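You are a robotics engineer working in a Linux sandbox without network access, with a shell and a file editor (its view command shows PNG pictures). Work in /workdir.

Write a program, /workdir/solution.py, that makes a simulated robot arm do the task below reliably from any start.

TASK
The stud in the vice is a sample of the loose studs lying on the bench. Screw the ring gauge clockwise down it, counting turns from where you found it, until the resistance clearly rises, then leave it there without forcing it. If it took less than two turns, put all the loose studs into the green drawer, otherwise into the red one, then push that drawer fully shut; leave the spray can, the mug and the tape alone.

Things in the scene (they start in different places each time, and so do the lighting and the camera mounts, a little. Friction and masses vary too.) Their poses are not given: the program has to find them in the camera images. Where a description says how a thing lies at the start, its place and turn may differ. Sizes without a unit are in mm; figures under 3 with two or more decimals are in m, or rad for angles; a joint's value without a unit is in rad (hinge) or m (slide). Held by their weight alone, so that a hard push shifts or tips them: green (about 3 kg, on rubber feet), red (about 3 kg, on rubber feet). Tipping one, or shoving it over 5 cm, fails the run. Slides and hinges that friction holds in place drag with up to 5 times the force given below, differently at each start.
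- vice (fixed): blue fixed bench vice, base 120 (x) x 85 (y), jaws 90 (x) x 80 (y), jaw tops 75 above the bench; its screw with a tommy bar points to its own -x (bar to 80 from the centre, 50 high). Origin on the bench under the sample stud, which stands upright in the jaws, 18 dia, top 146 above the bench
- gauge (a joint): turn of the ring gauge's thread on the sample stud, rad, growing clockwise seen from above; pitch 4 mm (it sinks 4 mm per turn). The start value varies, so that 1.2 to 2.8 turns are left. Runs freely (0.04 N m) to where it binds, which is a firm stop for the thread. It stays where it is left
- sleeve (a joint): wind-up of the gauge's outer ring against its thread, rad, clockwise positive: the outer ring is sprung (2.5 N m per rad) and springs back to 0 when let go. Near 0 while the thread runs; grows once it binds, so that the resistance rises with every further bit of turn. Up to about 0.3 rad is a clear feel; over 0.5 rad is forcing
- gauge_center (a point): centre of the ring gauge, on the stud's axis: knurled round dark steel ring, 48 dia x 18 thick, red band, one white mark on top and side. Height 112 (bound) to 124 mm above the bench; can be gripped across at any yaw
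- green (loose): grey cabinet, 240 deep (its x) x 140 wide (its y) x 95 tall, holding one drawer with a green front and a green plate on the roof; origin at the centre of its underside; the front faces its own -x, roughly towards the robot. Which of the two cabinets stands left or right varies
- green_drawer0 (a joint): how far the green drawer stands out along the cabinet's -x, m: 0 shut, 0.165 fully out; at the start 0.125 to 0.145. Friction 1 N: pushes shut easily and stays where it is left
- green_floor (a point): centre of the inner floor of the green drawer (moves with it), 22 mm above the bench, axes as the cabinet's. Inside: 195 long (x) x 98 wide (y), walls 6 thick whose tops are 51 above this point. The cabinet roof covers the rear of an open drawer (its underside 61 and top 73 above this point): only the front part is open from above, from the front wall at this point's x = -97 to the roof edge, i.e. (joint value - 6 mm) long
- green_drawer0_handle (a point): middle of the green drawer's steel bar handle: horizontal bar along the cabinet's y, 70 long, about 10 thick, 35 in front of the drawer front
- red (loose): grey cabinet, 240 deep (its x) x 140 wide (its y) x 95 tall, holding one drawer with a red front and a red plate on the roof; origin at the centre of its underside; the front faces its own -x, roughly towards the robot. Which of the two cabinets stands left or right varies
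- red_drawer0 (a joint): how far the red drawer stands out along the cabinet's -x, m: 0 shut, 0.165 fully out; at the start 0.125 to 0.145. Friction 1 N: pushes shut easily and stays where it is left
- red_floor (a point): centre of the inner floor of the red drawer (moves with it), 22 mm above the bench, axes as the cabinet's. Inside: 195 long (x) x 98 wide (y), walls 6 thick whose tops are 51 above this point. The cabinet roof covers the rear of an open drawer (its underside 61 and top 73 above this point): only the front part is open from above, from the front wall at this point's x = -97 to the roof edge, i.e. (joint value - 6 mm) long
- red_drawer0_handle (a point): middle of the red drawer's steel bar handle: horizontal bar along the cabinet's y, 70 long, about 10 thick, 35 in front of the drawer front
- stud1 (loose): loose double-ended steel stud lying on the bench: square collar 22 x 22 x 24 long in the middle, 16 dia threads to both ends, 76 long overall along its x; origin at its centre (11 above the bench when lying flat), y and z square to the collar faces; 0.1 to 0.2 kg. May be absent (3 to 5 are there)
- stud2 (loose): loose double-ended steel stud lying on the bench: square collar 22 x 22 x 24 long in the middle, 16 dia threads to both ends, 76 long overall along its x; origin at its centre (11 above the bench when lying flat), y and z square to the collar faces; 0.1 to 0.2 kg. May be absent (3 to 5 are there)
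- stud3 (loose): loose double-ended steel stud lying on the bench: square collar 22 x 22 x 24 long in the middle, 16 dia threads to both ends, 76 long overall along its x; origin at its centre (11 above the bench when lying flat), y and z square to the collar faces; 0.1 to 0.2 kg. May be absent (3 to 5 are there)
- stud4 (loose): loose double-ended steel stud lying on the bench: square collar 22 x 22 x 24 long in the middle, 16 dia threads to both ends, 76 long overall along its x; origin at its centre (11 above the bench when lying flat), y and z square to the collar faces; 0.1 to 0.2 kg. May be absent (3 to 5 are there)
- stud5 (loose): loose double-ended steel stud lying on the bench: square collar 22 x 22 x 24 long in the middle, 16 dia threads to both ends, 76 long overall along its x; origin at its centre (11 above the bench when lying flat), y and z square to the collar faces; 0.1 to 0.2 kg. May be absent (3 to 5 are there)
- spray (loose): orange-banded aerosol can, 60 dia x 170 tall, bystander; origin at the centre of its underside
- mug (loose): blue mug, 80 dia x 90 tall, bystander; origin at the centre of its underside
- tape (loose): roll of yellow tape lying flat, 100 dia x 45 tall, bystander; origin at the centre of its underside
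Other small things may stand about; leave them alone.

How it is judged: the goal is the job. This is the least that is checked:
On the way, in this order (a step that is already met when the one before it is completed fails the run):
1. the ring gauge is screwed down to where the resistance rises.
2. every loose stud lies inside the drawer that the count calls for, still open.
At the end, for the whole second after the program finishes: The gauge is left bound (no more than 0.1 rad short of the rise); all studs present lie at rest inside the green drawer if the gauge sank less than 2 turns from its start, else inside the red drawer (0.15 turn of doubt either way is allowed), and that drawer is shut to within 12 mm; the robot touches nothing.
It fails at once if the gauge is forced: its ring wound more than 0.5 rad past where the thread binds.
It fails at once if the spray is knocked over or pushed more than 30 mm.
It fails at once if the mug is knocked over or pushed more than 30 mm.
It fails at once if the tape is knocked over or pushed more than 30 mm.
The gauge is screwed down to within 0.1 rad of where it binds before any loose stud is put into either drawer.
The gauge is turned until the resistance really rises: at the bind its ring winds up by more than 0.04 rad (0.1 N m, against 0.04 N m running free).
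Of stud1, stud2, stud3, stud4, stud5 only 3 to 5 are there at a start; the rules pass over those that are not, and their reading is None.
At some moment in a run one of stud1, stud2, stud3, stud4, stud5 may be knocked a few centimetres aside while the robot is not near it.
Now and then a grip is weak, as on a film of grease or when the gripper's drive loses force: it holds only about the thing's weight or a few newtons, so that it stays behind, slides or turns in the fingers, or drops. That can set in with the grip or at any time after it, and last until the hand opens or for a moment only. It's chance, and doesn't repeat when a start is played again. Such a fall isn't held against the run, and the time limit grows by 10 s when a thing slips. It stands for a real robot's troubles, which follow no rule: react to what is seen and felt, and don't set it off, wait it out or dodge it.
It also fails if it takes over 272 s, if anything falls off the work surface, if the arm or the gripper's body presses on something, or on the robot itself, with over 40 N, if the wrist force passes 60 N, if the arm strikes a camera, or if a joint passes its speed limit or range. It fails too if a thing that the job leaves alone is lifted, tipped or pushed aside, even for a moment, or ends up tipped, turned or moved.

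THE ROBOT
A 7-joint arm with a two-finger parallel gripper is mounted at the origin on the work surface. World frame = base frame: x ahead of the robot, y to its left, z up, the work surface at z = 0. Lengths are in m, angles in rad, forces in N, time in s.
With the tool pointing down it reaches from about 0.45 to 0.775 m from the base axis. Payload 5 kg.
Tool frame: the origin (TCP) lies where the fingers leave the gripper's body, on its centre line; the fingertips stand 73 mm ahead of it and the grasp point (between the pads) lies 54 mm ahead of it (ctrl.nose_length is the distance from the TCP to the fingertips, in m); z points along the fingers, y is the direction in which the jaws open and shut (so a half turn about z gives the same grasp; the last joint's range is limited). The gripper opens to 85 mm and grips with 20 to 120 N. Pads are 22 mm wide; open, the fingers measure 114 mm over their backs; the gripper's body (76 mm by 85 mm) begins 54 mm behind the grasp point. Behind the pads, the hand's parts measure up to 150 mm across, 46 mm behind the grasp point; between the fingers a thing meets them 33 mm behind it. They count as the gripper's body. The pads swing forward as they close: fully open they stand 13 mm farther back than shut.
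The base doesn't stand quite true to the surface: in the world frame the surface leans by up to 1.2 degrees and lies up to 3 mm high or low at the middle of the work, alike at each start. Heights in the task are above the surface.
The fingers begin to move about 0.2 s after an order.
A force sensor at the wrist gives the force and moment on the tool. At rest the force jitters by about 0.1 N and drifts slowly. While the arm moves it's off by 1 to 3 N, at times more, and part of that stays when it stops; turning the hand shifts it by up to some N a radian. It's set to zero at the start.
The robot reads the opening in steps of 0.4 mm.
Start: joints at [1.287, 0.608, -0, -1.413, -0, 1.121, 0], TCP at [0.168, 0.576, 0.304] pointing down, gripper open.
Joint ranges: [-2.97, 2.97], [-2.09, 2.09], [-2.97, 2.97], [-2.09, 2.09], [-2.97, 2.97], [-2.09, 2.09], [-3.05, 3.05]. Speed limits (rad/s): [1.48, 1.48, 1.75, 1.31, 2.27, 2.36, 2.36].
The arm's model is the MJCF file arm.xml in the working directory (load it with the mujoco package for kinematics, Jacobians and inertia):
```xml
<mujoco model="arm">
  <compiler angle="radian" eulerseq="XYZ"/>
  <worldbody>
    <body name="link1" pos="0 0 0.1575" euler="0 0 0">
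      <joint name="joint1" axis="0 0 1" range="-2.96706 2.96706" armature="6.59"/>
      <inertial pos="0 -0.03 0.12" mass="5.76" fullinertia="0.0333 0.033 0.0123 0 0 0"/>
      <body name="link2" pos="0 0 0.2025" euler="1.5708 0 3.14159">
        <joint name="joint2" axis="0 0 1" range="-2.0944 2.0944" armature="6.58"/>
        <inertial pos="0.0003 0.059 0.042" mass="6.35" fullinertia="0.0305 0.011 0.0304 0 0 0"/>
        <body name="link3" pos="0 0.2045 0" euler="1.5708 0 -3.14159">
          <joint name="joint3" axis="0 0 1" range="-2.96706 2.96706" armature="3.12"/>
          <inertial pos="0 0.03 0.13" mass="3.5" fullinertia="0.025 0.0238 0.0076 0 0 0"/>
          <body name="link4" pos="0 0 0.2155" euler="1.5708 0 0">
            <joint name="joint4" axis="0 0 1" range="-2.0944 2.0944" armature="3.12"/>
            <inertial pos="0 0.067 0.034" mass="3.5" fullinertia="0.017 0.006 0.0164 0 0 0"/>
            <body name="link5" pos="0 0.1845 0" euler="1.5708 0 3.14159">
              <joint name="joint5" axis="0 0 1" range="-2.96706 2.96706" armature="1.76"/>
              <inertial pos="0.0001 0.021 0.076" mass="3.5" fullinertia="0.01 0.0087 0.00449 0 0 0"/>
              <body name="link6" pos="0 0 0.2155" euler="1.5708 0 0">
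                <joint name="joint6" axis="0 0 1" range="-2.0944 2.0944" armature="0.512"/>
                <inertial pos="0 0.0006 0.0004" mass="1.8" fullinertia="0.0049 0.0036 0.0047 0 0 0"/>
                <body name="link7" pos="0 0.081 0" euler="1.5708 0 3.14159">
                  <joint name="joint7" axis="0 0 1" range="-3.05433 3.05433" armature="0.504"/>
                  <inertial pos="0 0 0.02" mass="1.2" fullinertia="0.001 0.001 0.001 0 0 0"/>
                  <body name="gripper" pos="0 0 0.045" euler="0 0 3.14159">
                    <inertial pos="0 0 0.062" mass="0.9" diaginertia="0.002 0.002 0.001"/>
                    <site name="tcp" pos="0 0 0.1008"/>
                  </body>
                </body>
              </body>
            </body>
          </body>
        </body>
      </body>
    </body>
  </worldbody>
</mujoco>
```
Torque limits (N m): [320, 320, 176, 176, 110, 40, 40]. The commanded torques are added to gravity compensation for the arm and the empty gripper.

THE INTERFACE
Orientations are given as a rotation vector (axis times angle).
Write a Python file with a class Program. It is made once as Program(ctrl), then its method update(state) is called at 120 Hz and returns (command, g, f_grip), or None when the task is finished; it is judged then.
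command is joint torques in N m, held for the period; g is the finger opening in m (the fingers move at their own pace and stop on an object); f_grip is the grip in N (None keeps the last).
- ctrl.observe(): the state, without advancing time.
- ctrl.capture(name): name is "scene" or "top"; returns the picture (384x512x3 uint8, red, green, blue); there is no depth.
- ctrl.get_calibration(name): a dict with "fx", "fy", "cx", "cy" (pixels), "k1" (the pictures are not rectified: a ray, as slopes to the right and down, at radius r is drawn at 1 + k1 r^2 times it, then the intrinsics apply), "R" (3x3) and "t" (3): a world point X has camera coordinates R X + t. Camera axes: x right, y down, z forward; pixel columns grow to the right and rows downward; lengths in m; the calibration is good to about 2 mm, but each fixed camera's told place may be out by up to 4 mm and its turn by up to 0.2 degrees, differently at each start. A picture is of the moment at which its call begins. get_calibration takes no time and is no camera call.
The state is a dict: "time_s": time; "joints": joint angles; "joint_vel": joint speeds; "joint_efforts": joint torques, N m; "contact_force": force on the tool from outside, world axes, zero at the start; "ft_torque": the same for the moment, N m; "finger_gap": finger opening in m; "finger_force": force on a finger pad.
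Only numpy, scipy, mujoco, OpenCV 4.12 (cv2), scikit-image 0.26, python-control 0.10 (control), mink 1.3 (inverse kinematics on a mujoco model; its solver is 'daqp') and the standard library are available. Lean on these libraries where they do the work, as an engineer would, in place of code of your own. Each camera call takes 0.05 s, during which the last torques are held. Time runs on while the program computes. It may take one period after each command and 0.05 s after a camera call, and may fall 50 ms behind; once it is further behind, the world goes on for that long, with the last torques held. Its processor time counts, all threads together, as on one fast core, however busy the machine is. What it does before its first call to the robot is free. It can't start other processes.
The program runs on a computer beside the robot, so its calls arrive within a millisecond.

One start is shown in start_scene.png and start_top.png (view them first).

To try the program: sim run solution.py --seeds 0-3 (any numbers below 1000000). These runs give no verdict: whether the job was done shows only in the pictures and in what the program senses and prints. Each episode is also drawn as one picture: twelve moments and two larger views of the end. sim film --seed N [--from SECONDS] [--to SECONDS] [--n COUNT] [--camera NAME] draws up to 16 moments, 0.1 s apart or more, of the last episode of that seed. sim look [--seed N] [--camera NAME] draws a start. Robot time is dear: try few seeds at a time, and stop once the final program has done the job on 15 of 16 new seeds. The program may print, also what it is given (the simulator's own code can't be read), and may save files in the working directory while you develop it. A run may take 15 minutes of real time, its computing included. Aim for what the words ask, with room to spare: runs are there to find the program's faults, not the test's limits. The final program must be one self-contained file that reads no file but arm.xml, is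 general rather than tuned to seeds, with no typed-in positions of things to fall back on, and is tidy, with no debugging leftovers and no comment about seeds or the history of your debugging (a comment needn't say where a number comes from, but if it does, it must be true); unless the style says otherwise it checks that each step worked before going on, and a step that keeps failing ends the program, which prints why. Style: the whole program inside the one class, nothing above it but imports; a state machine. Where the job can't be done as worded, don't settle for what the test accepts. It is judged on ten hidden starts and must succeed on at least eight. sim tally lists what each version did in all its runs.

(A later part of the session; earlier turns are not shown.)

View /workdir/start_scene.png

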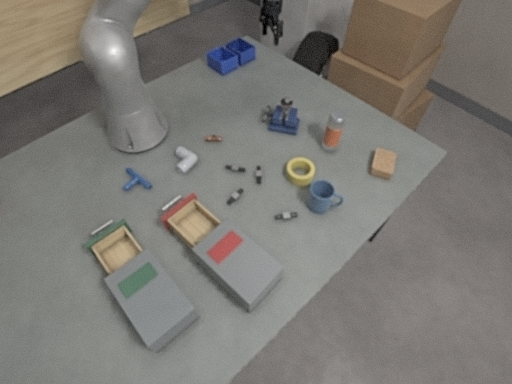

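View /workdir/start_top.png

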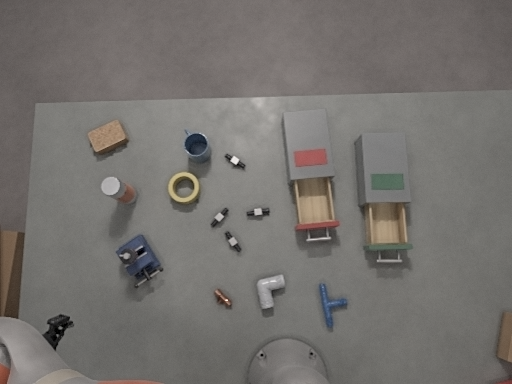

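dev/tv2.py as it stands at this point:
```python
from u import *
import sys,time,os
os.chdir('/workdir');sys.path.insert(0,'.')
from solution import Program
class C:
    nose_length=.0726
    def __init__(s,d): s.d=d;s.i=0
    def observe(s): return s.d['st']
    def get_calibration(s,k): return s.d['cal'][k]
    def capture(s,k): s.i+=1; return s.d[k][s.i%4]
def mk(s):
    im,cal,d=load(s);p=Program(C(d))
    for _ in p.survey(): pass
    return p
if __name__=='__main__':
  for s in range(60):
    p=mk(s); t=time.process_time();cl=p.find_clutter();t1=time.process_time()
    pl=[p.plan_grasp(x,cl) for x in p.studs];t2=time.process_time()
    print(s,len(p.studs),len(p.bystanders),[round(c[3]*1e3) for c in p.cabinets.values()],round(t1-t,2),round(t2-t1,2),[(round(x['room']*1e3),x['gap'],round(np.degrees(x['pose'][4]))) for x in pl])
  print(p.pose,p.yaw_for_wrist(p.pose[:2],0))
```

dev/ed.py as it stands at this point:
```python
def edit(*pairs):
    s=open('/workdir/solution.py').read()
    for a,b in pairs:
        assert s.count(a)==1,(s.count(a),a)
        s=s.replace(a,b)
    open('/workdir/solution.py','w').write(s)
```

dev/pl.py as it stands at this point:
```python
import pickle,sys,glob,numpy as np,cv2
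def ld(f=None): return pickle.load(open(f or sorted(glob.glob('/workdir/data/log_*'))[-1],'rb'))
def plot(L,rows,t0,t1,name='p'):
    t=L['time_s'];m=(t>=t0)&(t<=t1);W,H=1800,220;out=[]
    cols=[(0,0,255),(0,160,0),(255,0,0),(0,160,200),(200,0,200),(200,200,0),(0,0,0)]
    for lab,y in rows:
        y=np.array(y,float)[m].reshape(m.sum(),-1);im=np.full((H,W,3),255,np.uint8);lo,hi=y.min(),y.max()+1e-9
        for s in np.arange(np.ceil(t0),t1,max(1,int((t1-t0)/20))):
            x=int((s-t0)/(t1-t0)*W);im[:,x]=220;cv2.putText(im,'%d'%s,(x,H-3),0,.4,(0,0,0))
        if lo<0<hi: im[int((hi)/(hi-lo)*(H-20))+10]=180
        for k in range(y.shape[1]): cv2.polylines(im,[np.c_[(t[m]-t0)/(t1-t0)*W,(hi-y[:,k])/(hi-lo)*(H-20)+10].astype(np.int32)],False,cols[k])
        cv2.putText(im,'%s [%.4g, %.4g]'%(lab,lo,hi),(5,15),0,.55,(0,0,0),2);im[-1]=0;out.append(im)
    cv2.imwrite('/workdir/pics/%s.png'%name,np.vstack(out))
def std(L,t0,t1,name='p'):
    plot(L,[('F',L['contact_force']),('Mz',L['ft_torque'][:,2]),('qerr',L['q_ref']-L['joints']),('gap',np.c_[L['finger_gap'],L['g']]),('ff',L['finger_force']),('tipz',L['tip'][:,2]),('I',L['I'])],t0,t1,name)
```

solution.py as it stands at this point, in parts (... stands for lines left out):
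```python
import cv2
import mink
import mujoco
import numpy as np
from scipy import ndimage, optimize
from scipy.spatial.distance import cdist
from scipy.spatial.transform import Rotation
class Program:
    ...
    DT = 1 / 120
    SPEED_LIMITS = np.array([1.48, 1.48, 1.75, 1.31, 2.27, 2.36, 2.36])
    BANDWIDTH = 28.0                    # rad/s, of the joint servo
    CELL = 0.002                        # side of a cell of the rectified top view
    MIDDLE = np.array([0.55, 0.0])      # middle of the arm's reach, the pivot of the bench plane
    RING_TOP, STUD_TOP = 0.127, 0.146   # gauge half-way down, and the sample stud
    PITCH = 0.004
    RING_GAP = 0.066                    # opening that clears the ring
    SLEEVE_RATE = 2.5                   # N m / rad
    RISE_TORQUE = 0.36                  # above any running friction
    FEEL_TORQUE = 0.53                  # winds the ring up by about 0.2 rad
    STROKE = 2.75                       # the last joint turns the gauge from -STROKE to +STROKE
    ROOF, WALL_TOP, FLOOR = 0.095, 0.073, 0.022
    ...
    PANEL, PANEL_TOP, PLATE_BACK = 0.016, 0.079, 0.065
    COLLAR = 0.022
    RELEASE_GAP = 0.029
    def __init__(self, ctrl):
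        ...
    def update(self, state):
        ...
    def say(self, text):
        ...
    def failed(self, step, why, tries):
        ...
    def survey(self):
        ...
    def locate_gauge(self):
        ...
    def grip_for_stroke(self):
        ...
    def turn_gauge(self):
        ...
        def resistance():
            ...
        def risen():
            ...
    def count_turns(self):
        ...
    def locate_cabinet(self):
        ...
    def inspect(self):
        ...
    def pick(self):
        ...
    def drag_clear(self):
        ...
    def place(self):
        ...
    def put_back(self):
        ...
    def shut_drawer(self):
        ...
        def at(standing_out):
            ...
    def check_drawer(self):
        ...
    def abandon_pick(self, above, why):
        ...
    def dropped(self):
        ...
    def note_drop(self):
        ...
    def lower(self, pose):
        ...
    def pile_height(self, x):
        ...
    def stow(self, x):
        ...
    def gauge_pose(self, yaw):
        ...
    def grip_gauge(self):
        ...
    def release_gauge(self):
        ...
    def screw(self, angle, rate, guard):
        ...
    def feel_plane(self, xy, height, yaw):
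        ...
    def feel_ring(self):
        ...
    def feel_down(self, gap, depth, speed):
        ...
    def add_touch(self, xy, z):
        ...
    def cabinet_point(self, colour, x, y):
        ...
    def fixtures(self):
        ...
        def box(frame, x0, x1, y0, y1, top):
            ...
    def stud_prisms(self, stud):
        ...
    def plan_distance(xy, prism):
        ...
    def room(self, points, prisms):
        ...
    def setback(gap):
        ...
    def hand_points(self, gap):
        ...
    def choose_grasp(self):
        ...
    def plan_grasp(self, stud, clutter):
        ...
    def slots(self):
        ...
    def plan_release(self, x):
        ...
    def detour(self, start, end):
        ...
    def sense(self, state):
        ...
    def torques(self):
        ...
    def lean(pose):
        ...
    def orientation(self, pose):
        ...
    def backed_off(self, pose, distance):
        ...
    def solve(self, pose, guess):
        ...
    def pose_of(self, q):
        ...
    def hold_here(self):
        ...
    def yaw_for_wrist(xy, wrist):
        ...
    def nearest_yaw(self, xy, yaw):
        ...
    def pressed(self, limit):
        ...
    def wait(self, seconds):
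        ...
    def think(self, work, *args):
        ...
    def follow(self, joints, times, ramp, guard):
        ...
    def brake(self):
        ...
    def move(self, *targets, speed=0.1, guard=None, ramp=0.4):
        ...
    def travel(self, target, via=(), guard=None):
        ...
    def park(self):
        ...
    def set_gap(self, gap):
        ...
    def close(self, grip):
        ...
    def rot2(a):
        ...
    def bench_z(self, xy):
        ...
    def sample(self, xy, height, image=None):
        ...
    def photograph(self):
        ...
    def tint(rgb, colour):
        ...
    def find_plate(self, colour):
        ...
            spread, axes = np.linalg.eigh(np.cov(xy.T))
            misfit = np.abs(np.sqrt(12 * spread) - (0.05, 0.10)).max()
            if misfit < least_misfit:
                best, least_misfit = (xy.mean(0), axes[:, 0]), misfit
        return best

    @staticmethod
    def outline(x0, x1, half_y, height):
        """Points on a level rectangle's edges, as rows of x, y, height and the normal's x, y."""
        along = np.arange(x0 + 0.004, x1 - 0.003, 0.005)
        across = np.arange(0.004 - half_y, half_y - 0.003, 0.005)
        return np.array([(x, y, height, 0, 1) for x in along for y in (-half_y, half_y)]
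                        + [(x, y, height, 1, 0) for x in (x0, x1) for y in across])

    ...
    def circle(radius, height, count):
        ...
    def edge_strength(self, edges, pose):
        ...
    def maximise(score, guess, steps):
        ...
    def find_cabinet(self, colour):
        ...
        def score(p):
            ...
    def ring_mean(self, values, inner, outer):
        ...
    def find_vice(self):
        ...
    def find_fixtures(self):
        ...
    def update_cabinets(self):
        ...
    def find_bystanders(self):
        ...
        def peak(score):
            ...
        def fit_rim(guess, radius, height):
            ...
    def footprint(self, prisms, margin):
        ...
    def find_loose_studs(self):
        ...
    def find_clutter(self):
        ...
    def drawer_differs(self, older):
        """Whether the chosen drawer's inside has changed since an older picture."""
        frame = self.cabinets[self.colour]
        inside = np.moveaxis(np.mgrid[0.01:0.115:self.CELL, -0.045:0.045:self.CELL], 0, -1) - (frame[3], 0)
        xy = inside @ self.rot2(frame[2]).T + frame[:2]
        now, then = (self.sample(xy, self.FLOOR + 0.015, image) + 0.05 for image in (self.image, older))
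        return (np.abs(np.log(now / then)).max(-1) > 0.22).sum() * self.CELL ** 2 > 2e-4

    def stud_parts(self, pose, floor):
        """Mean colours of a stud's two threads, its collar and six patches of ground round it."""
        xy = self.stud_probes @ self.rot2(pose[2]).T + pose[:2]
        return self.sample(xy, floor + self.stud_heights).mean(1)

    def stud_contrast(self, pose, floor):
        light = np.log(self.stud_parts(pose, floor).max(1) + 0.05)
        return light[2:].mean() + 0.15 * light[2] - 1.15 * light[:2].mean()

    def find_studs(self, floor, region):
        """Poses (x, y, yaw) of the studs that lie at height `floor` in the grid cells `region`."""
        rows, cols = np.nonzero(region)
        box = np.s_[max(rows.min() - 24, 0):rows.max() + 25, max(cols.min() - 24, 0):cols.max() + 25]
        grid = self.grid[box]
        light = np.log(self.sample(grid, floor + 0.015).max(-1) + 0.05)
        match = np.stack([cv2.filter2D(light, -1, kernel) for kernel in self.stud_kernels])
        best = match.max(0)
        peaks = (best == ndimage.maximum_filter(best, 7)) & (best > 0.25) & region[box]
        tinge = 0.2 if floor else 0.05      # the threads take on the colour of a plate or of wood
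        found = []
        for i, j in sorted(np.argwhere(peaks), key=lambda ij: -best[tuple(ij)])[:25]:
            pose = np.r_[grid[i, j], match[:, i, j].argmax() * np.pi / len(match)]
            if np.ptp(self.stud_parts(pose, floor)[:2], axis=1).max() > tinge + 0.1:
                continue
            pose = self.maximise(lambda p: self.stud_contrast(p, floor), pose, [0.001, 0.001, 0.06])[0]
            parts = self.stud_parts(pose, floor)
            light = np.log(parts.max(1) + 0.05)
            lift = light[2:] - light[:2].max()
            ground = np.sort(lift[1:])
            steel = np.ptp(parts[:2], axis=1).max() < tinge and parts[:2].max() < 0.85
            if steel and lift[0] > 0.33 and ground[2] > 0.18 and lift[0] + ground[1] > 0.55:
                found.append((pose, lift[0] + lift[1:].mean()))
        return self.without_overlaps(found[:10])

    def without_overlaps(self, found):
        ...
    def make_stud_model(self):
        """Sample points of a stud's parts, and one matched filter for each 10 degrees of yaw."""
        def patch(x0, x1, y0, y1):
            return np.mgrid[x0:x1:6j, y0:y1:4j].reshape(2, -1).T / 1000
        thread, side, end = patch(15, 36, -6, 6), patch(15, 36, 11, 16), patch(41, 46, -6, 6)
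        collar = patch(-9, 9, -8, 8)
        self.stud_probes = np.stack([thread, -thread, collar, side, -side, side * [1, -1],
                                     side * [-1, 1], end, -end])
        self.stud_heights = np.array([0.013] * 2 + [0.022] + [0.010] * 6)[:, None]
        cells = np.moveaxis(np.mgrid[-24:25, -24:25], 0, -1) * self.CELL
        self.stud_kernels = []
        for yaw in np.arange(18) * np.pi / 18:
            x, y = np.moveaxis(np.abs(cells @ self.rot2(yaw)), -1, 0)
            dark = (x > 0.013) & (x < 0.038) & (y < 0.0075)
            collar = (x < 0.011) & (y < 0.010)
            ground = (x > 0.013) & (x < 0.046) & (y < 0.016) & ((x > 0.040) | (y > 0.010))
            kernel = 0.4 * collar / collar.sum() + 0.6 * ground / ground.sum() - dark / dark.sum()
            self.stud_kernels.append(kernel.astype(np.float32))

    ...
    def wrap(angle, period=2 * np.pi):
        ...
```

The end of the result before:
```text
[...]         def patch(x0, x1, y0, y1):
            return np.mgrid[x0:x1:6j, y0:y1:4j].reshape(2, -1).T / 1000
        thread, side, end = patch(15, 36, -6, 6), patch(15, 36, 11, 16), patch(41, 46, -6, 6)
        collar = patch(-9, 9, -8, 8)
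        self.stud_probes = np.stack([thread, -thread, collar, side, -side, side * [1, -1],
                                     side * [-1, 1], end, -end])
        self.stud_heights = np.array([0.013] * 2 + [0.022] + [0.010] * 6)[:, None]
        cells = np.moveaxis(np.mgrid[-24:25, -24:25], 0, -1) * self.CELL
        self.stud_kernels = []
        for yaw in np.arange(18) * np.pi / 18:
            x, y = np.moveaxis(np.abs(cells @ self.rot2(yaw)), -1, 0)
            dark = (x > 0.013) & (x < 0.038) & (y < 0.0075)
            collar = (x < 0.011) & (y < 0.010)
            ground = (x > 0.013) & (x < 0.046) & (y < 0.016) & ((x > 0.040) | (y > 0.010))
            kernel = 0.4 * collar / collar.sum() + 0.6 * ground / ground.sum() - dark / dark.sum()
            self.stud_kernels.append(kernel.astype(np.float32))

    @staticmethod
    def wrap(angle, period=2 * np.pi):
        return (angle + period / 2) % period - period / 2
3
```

```bash
cd /workdir/dev; cat > tm.py <<'E'
import io,contextlib
from tv2 import *
import solution
rec=[]
orig=Program.without_overlaps
def wo(s,found):
    s.cands=found;return orig(s,found)
Program.without_overlaps=wo
om=Program.maximise
R=[]
for s in range(60):
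    with contextlib.redirect_stdout(io.StringIO()): p=mk(s)
    allc=[]
    def mx(score,g,st):
        r=om(score,g,st);allc.append(r[0]);return r
    p.maximise=mx;st=p.find_loose_studs()
    for c in allc:
        parts=p.stud_parts(c,0);l=np.log(parts.max(1)+.05);lift=l[2:]-l[:2].max();g=np.sort(lift[1:])
        f=[lift[0],g[2],lift[0]+g[1],np.ptp(parts[:2],axis=1).max(),parts[:2].max(),np.ptp(parts[2]),parts[2].mean()]
        ok=any(np.allclose(c,x[:3]) for x in st)
        if ok:R.append(f)
        over=any(np.linalg.norm(c[:2]-x[:2])<.06 for x in st)
        if (s==50) or (not ok and not over and f[0]>.25 and f[1]>.1 and f[3]<.1): print(s,ok,c.round(3),np.round(f,2))
R=np.sort(R,0);print(R[:4].round(2),R[-4:].round(2),sep='\n')
E
python tm.py
```

```text
0 False [0.268 0.382 0.781] [0.26 0.15 0.37 0.02 0.65 0.04 0.83]
12 False [ 0.368 -0.337  0.467] [0.29 0.12 0.41 0.03 0.87 0.01 1.17]
13 False [0.465 0.377 1.096] [0.27 0.24 0.34 0.03 0.78 0.02 1.02]
21 False [ 0.459 -0.186  2.543] [0.3  0.15 0.3  0.05 0.63 0.09 0.81]
22 False [ 0.606 -0.254  2.781] [0.41 0.35 0.4  0.02 0.49 0.03 0.75]
23 False [ 0.385 -0.21   0.906] [0.37 0.13 0.26 0.04 0.69 0.03 1.  ]
25 False [ 0.379 -0.314  2.478] [0.3  0.13 0.36 0.01 0.68 0.01 0.94]
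28 False [ 0.34  -0.343  2.369] [0.66 0.16 0.69 0.02 0.53 0.02 1.07]
30 False [ 0.428 -0.119  0.557] [0.37 0.21 0.54 0.02 0.73 0.01 1.07]
30 False [ 0.349 -0.415  0.612] [0.33 0.25 0.45 0.07 0.88 0.02 1.22]
30 False [ 0.427 -0.152  2.464] [0.26 0.23 0.47 0.02 0.75 0.01 0.98]
30 False [ 0.447 -0.127  1.589] [0.34 0.19 0.42 0.02 0.58 0.02 0.82]
31 False [0.298 0.351 1.881] [0.27 0.2  0.44 0.03 0.44 0.02 0.58]
33 False [ 0.611 -0.265  2.622] [0.26 0.12 0.29 0.04 0.69 0.03 0.91]
36 False [0.443 0.429 1.627] [0.26 0.24 0.34 0.08 0.64 0.17 0.78]
37 False [ 0.495 -0.268 -0.03 ] [0.27 0.23 0.5  0.08 0.47 0.12 0.57]
38 False [ 0.388 -0.329  0.778] [0.44 0.1  0.42 0.03 0.65 0.   1.04]
39 False [ 0.416 -0.391  1.373] [0.28 0.15 0.42 0.07 0.49 0.03 0.64]
43 False [0.64  0.313 0.76 ] [0.28 0.28 0.5  0.09 0.72 0.18 0.89]
50 True [ 0.564 -0.041  2.719] [0.79 0.48 1.18 0.01 0.53 0.01 1.23]
50 True [0.506 0.051 2.583] [0.7  0.5  1.06 0.01 0.53 0.01 1.1 ]
50 False [ 0.636 -0.022  2.083] [0.85 0.18 0.97 0.01 0.57 0.01 1.39]
50 False [ 0.613 -0.054  2.921] [0.42 0.16 0.49 0.   0.6  0.01 0.94]
50 False [ 0.606 -0.025  0.796] [0.44 0.15 0.53 0.01 0.62 0.01 0.99]
50 False [ 0.597 -0.067  1.996] [0.27 0.   0.24 0.   0.68 0.01 0.9 ]
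50 False [ 0.584 -0.072  1.521] [0.32 0.01 0.31 0.   0.67 0.01 0.94]
50 False [ 0.576 -0.072  1.253] [ 0.32 -0.01  0.31  0.    0.68  0.01  0.95]
50 False [0.55  0.024 2.63 ] [-0.01 -0.   -0.1   0.01  1.05  0.01  1.03]
50 False [0.55  0.036 0.035] [-0.01 -0.02 -0.21  0.01  1.05  0.01  1.03]
50 False [0.464 0.077 2.582] [-0.06 -0.   -0.21  0.01  1.04  0.01  0.97]
50 False [ 0.519 -0.02   2.695] [-0.06 -0.   -0.23  0.01  1.05  0.01  0.99]
50 False [ 0.396 -0.394  1.233] [ 0.22 -0.03 -0.12  0.04  0.89  0.07  1.08]
50 False [0.53  0.007 1.66 ] [0.21 0.04 0.18 0.01 0.83 0.01 1.03]
50 False [ 0.465  0.08  -0.652] [-0.04 -0.01 -0.21  0.01  1.03  0.01  0.98]
50 False [ 0.515 -0.032 -0.117] [-0.08 -0.01 -0.34  0.01  1.06  0.01  0.97]
50 False [ 0.55  -0.012  1.316] [-0.06 -0.01 -0.18  0.01  1.05  0.01  0.98]
55 False [0.47  0.446 1.118] [0.33 0.17 0.47 0.01 0.7  0.02 0.98]
[[0.48 0.2  0.63 0.   0.38 0.   0.85]
 [0.5  0.2  0.73 0.   0.39 0.   0.89]
 [0.5  0.23 0.73 0.   0.39 0.01 0.9 ]
 [0.51 0.24 0.75 0.   0.39 0.01 0.9 ]]
[[1.05 0.71 1.64 0.02 0.69 0.06 1.54]
 [1.07 0.72 1.64 0.02 0.69 0.06 1.57]
 [1.09 0.73 1.67 0.02 0.71 0.06 1.61]
 [1.13 0.74 1.71 0.02 0.8  0.06 1.65]]
```

```bash
cd /workdir/dev; cat > tm2.py <<'E'
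import io,contextlib,glob,pickle
from pl import ld
from tv2 import *
om=Program.maximise
def patch(x0,x1,y0,y1): return np.mgrid[x0:x1:5j,y0:y1:4j].reshape(2,-1).T/1000
rows=[]
def collect(p,s):
    allc=[]
    def mx(score,g,st):
        r=om(score,g,st);allc.append(r[0]);return r
    p.maximise=mx;st=p.find_loose_studs();del p.maximise
    st=[x[:3] for x in st]+([np.array([.636,-.022,2.083])] if s==50 else [])
    for c in allc:
        ok=any(np.allclose(c,x,atol=2e-3) for x in st)
        if not ok and any(np.linalg.norm(c[:2]-x[:2])<.06 for x in st): continue
        xy=np.moveaxis(np.mgrid[-.055:.0551:.001,-.025:.0251:.001],0,-1)
        h=np.where(np.abs(xy[...,0])<.012,.022,.014)
        rows.append((s,ok,c,p.sample(xy@p.rot2(c[2]).T+c[:2],h),p.stud_parts(c,0)))
for s in range(60):
    with contextlib.redirect_stdout(io.StringIO()): p=mk(s)
    collect(p,s)
pickle.dump(rows,open('/workdir/data/cands.pk','wb'))
def sc(r):
    l=np.log(r[4].max(1)+.05);lift=l[2:]-l[:2].max();return lift[0]+lift[1:].mean()
T=sorted([r for r in rows if r[1]],key=sc)[:28]+sorted([r for r in rows if not r[1] and np.ptp(r[4][:2],axis=1).max()<.06],key=sc)[::-1][:28]
save('a',[cv2.putText(cv2.resize(r[3].transpose(1,0,2)*130,None,fx=2.3,fy=2.3),'%d %.2f'%(r[0],sc(r)),(2,12),0,.45,(255,255,0)) for r in T],7)
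E
python tm2.py
```

View /workdir/pics/a.png

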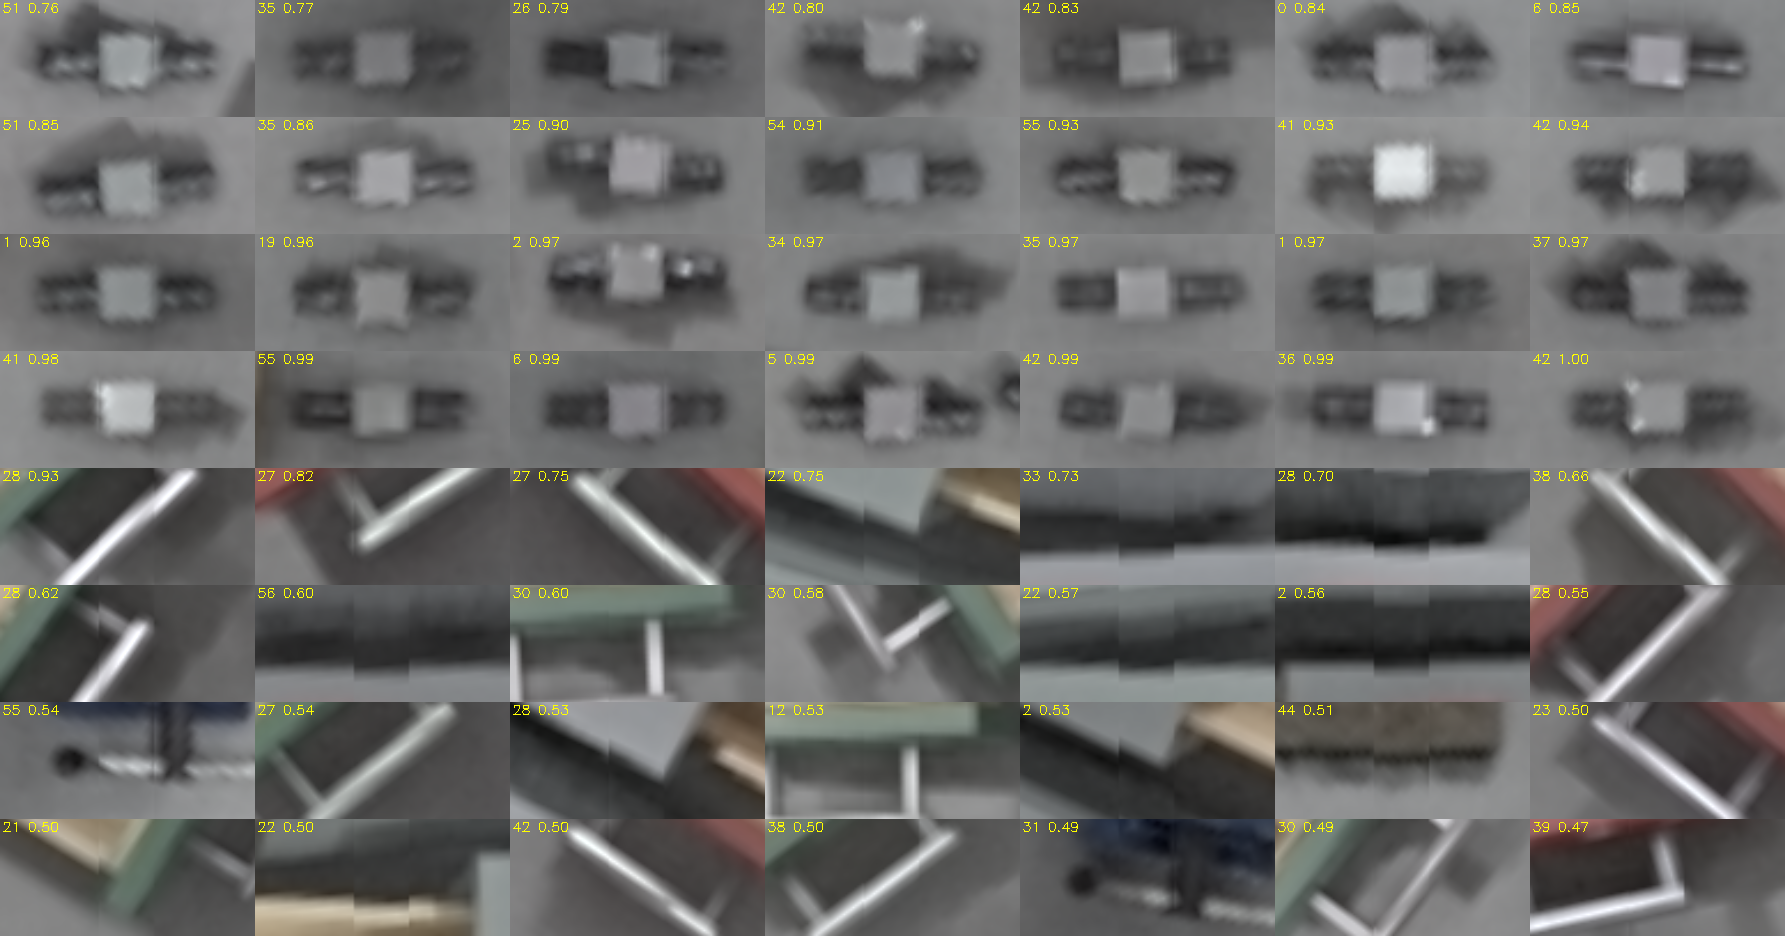

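```bash
cd /workdir/dev; python - <<'E'
from ed import edit
s=open('../solution.py').read()
def between(a,b): return s[s.index(a):s.index(b)]
edit((between('    def stud_parts','    def find_studs'),'''    def stud_parts(self, pose, floor):
        """Mean colours of a stud's thread, collar, side ground and end ground, in each quadrant."""
        xy = self.stud_probes @ self.rot2(pose[2]).T + pose[:2]
        return self.sample(xy, floor + self.stud_heights).mean(2)

    def stud_fit(self, pose, floor):
        """High when the threads lie on dark, and the collar's outline on edges."""
        thread, collar, side, end = np.log(self.stud_parts(pose, floor).max(2) + 0.05).mean(1)
        edges = self.edge_strength(self.collar_edges + [0, 0, floor, 0, 0], pose)
        return 0.4 * collar + 0.4 * side + 0.2 * end - thread + edges

'''),
(between('''            if np.ptp(self.stud_parts''','''        return self.without'''),'''            if np.ptp(self.stud_parts(pose, floor)[0].mean(0)) > tinge + 0.05:
                continue
            pose = self.maximise(lambda p: self.stud_fit(p, floor), pose, [0.001, 0.001, 0.06])[0]
            parts = self.stud_parts(pose, floor)
            thread, collar, side, end = np.log(parts.max(2) + 0.05)
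            square = (collar - thread).min()
            outline = (side + end).mean() / 2 - thread.mean()
            self.dbg.append((pose,square,outline,np.ptp(parts[0].mean(0)),np.ptp(collar),parts[0].mean()))
            if np.ptp(parts[0].mean(0)) < tinge and square > 0.25 and outline > 0.15:
                found.append((pose, square + outline))
'''),
(between('        thread, side, end = patch','        cells = np.moveaxis'),'''        parts = patch(15, 36, 0, 6), patch(2, 9, 2, 8), patch(15, 36, 11, 16), patch(41, 46, 0, 6)
        quadrants = np.array([(1, 1), (1, -1), (-1, 1), (-1, -1)])
        self.stud_probes = np.array(parts)[:, None] * quadrants[:, None]
        self.stud_heights = np.array([0.013, self.COLLAR, 0.010, 0.010])[:, None, None]
        self.collar_edges = self.outline(-0.012, 0.012, 0.011, self.COLLAR, spacing=0.002)
'''),
('np.mgrid[x0:x1:6j, y0:y1:4j]','np.mgrid[x0:x1:6j, y0:y1:3j]'),
('def outline(x0, x1, half_y, height):','def outline(x0, x1, half_y, height, spacing=0.005):'),
('x1 - 0.003, 0.005)','x1 - 0.003, spacing)'),('half_y - 0.003, 0.005)','half_y - 0.003, spacing)'),
)
E
cat > tm3.py <<'E'
import io,contextlib,glob,pickle
from pl import ld
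from tv2 import *
Program.dbg=[]
old=pickle.load(open('/workdir/data/cands.pk','rb'))
T=[];F=[];B=[];N=[];ims=[]
for s in range(60):
    Program.dbg=[]
    with contextlib.redirect_stdout(io.StringIO()): p=mk(s)
    tr=[r[2] for r in old if r[0]==s and r[1]];N.append(len(p.studs))
    if len(tr)!=len(p.studs) or any(min(np.linalg.norm(x[:2]-y[:2]) for y in tr)>.008 for x in p.studs): print('BAD',s)
    for a in Program.dbg:
        d=min(np.linalg.norm(a[0][:2]-x[:2]) for x in tr)
        if any(a[0] is not None and np.allclose(a[0],x[:3]) for x in p.studs):
            T.append(a[1:]);c=a[0]
            xy=np.moveaxis(np.mgrid[-.055:.0551:.001,-.025:.0251:.001],0,-1)
            im=p.sample(xy@p.rot2(c[2]).T+c[:2],np.where(np.abs(xy[...,0])<.012,.022,.014)).transpose(1,0,2)*130;im[25,::3]=[255,0,0]
            ims.append((a[1],cv2.resize(im,None,fx=2.3,fy=2.3)))
        elif d>.06:F.append(a[1:]+(s,))
        elif d>.008:B.append(a[1:]+(s,))
np.set_printoptions(suppress=True)
T=np.array(T);print(len(T));print(np.sort(T,0)[:4].round(2));print(np.sort(T,0)[-3:].round(2))
for X in (F,B):
    X=np.array(X);print(X[np.argsort(-X[:,0])][:10].round(2))
save('a',[i for _,i in sorted(ims,key=lambda x:x[0])[:42]],7)
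for f,s,c in zip(sorted(glob.glob('/workdir/data/log_*')),(10,8),('green','red')):
    d=ld(f);p=mk(s);p.cal=d['cal'];p.colour=c;p.failures={'a':1};p.tip=d['L']['tip'][-1];o=[]
    for P in d['P'][1:10]:
        p.image=P['im'].astype(np.float32);p.plane=P['plane'];p.shift=P['shift'];p.update_cabinets()
        o.append([round(x[3]*1e3) for x in p.find_loose_studs()])
    print(o)
E
python tm3.py
```

View /workdir/pics/a.png

```text
BAD 0
BAD 5
BAD 12
BAD 21
BAD 27
BAD 30
BAD 33
BAD 55
BAD 57
253
[[0.25 0.17 0.   0.   0.34]
 [0.27 0.21 0.   0.01 0.38]
 [0.28 0.23 0.   0.01 0.38]
 [0.3  0.23 0.   0.01 0.38]]
[[1.02 0.73 0.03 0.38 0.76]
 [1.03 0.76 0.04 0.5  0.8 ]
 [1.04 0.81 0.04 0.57 0.82]]
[[ 0.62  0.11  0.12  0.33  0.59 27.  ]
 [ 0.53  0.25  0.12  0.23  0.63 50.  ]
 [ 0.46  0.1   0.06  0.3   0.65 40.  ]
 [ 0.45  0.11  0.09  0.27  0.64 18.  ]
 [ 0.41  0.2   0.11  0.4   0.62 34.  ]
 [ 0.4   0.16  0.09  0.4   0.63 37.  ]
 [ 0.39  0.25  0.1   0.4   0.76 59.  ]
 [ 0.39  0.15  0.12  0.39  0.61 18.  ]
 [ 0.39  0.17  0.14  0.5   0.76 33.  ]
 [ 0.37  0.2   0.11  0.48  0.66 53.  ]]
[[ 0.63  0.41  0.01  0.09  0.5  37.  ]
 [ 0.59  0.35  0.    0.04  0.49 28.  ]
 [ 0.58  0.41  0.    0.19  0.46 14.  ]
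 [ 0.56  0.23  0.    0.03  0.55 48.  ]
 [ 0.54  0.48  0.01  0.08  0.53 48.  ]
 [ 0.53  0.46  0.    0.03  0.53 14.  ]
 [ 0.53  0.33  0.    0.02  0.56 20.  ]
 [ 0.52  0.34  0.    0.01  0.59 40.  ]
 [ 0.51  0.35  0.01  0.05  0.55 20.  ]
 [ 0.5   0.46  0.01  0.04  0.54  2.  ]]
[  0.5 s] found the vice, both cabinets and 3 studs
[[0, 0, 0], [0, 0, 0], [0, 0, 95], [0, 95, 22], [95, 22], [95, 22], [95], [95], [95]]
[  0.5 s] found the vice, both cabinets and 3 studs
[[0, 0, 0], [0, 0, 0], [0, 0, 95], [0, 95, 22], [95, 22], [95, 22], [0, 22], [], []]
```

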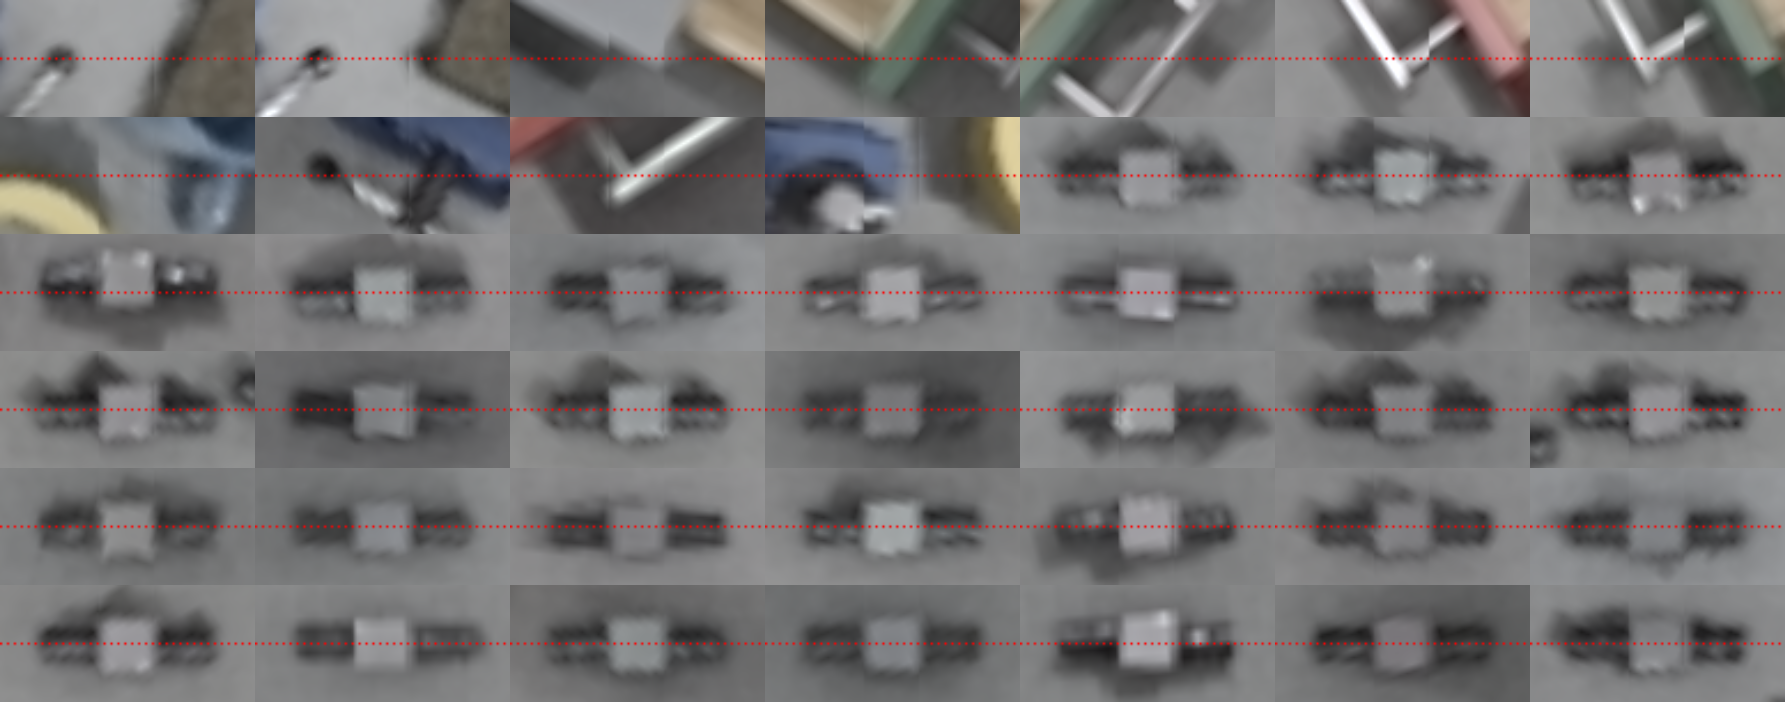

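```bash
cd /workdir/dev; python - <<'E'
from ed import edit
edit(('(pose,square,outline,np.ptp(parts[0].mean(0)),np.ptp(collar),parts[0].mean())','(pose,square,outline,np.ptp(parts[0],axis=1).max(),np.ptp(collar),np.ptp(parts[1].mean(0)),self.stud_fit(pose,floor),(np.maximum(side,end)-thread).reshape(2,2).max(1).min(),self.edge_strength(self.collar_edges + [0, 0, floor, 0, 0], pose),floor)'))
E
cat > tm4.py <<'E'
import io,contextlib,glob,pickle
from pl import ld
from tv2 import *
old=pickle.load(open('/workdir/data/cands.pk','rb'))
T=[];F=[];B=[]
for s in range(60):
    Program.dbg=[]
    with contextlib.redirect_stdout(io.StringIO()): p=mk(s)
    tr=[r[2] for r in old if r[0]==s and r[1]]
    for x in tr: T.append(max([a for a in Program.dbg if np.linalg.norm(a[0][:2]-x[:2])<.008],key=lambda a:a[6])[1:])
    for a in Program.dbg:
        d=min(np.linalg.norm(a[0][:2]-x[:2]) for x in tr)
        if d>.06:F.append(a[1:]+(s,))
        elif d>.008:B.append(a[1:]+(s,))
np.set_printoptions(suppress=True,linewidth=150)
print('square outline tinge collarptp collartinge fit endmin edges')
T=np.array(T);print(len(T));print(np.sort(T,0)[:4].round(2));print(np.sort(T,0)[-3:].round(2))
for X in (F,B):
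    X=np.array(X);X=X[(X[:,2]<.06)&(X[:,0]>.15)];print(X[np.argsort(-X[:,5])][:14].round(2))
E
python tm4.py
```

```text
square outline tinge collarptp collartinge fit endmin edges
242
[[0.42 0.21 0.   0.   0.   1.09 0.24 0.56 0.  ]
 [0.43 0.29 0.   0.01 0.   1.11 0.28 0.57 0.  ]
 [0.45 0.3  0.   0.01 0.01 1.12 0.32 0.57 0.  ]
 [0.45 0.3  0.   0.01 0.01 1.12 0.33 0.63 0.  ]]
[[1.02 0.73 0.03 0.18 0.07 1.86 0.86 1.1  0.  ]
 [1.03 0.76 0.03 0.3  0.07 1.89 0.86 1.12 0.  ]
 [1.04 0.81 0.03 0.34 0.07 1.9  0.89 1.16 0.  ]]
[[ 0.24  0.31  0.02  0.9   0.02  1.08  0.58  0.59  0.   28.  ]
 [ 0.17  0.31  0.02  0.7   0.02  1.06  0.3   0.62  0.   28.  ]
 [ 0.35  0.24  0.02  0.57  0.02  1.05  0.46  0.66  0.   27.  ]
 [ 0.32  0.32  0.03  0.34  0.01  1.03  0.34  0.65  0.   12.  ]
 [ 0.21  0.38  0.03  0.49  0.02  0.99  0.26  0.59  0.   53.  ]
 [ 0.23  0.27  0.03  0.39  0.03  0.98  0.46  0.65  0.   55.  ]
 [ 0.19  0.24  0.03  0.81  0.01  0.97  0.45  0.57  0.   27.  ]
 [ 0.31  0.31  0.03  0.25  0.01  0.89  0.35  0.55  0.   30.  ]
 [ 0.19  0.21  0.02  0.73  0.02  0.87  0.34  0.52  0.   27.  ]
 [ 0.23  0.13  0.04  0.57  0.01  0.87  0.1   0.56  0.   38.  ]
 [ 0.15  0.21  0.04  0.16  0.05  0.82  0.28  0.55  0.    5.  ]
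 [ 0.16  0.16  0.05  0.12  0.07  0.8   0.27  0.51  0.   50.  ]
 [ 0.17  0.17  0.04  0.12  0.02  0.79  0.24  0.57  0.   13.  ]
 [ 0.18  0.23  0.03  0.07  0.03  0.77  0.19  0.49  0.   49.  ]]
[[ 0.54  0.48  0.01  0.08  0.01  0.96  0.55  0.44  0.   48.  ]
 [ 0.63  0.41  0.01  0.09  0.01  0.93  0.56  0.39  0.   37.  ]
 [ 0.4   0.46  0.01  0.25  0.01  0.92  0.64  0.36  0.   47.  ]
 [ 0.45  0.48  0.01  0.06  0.01  0.9   0.56  0.39  0.   43.  ]
 [ 0.49  0.48  0.05  0.06  0.01  0.89  0.54  0.41  0.   37.  ]
 [ 0.17  0.37  0.01  0.13  0.01  0.87  0.22  0.4   0.   47.  ]
 [ 0.59  0.35  0.01  0.04  0.01  0.86  0.5   0.39  0.   28.  ]
 [ 0.44  0.34  0.01  0.05  0.02  0.86  0.17  0.39  0.    3.  ]
 [ 0.44  0.54  0.01  0.04  0.    0.86  0.54  0.32  0.   11.  ]
 [ 0.53  0.46  0.01  0.03  0.01  0.85  0.4   0.34  0.   14.  ]
 [ 0.58  0.41  0.01  0.19  0.01  0.85  0.58  0.32  0.   14.  ]
 [ 0.32  0.32  0.02  0.32  0.01  0.84  0.35  0.42  0.   23.  ]
 [ 0.23  0.44  0.01  0.04  0.01  0.84  0.11  0.36  0.    8.  ]
 [ 0.33  0.38  0.01  0.03  0.01  0.84  0.48  0.35  0.   28.  ]]
```

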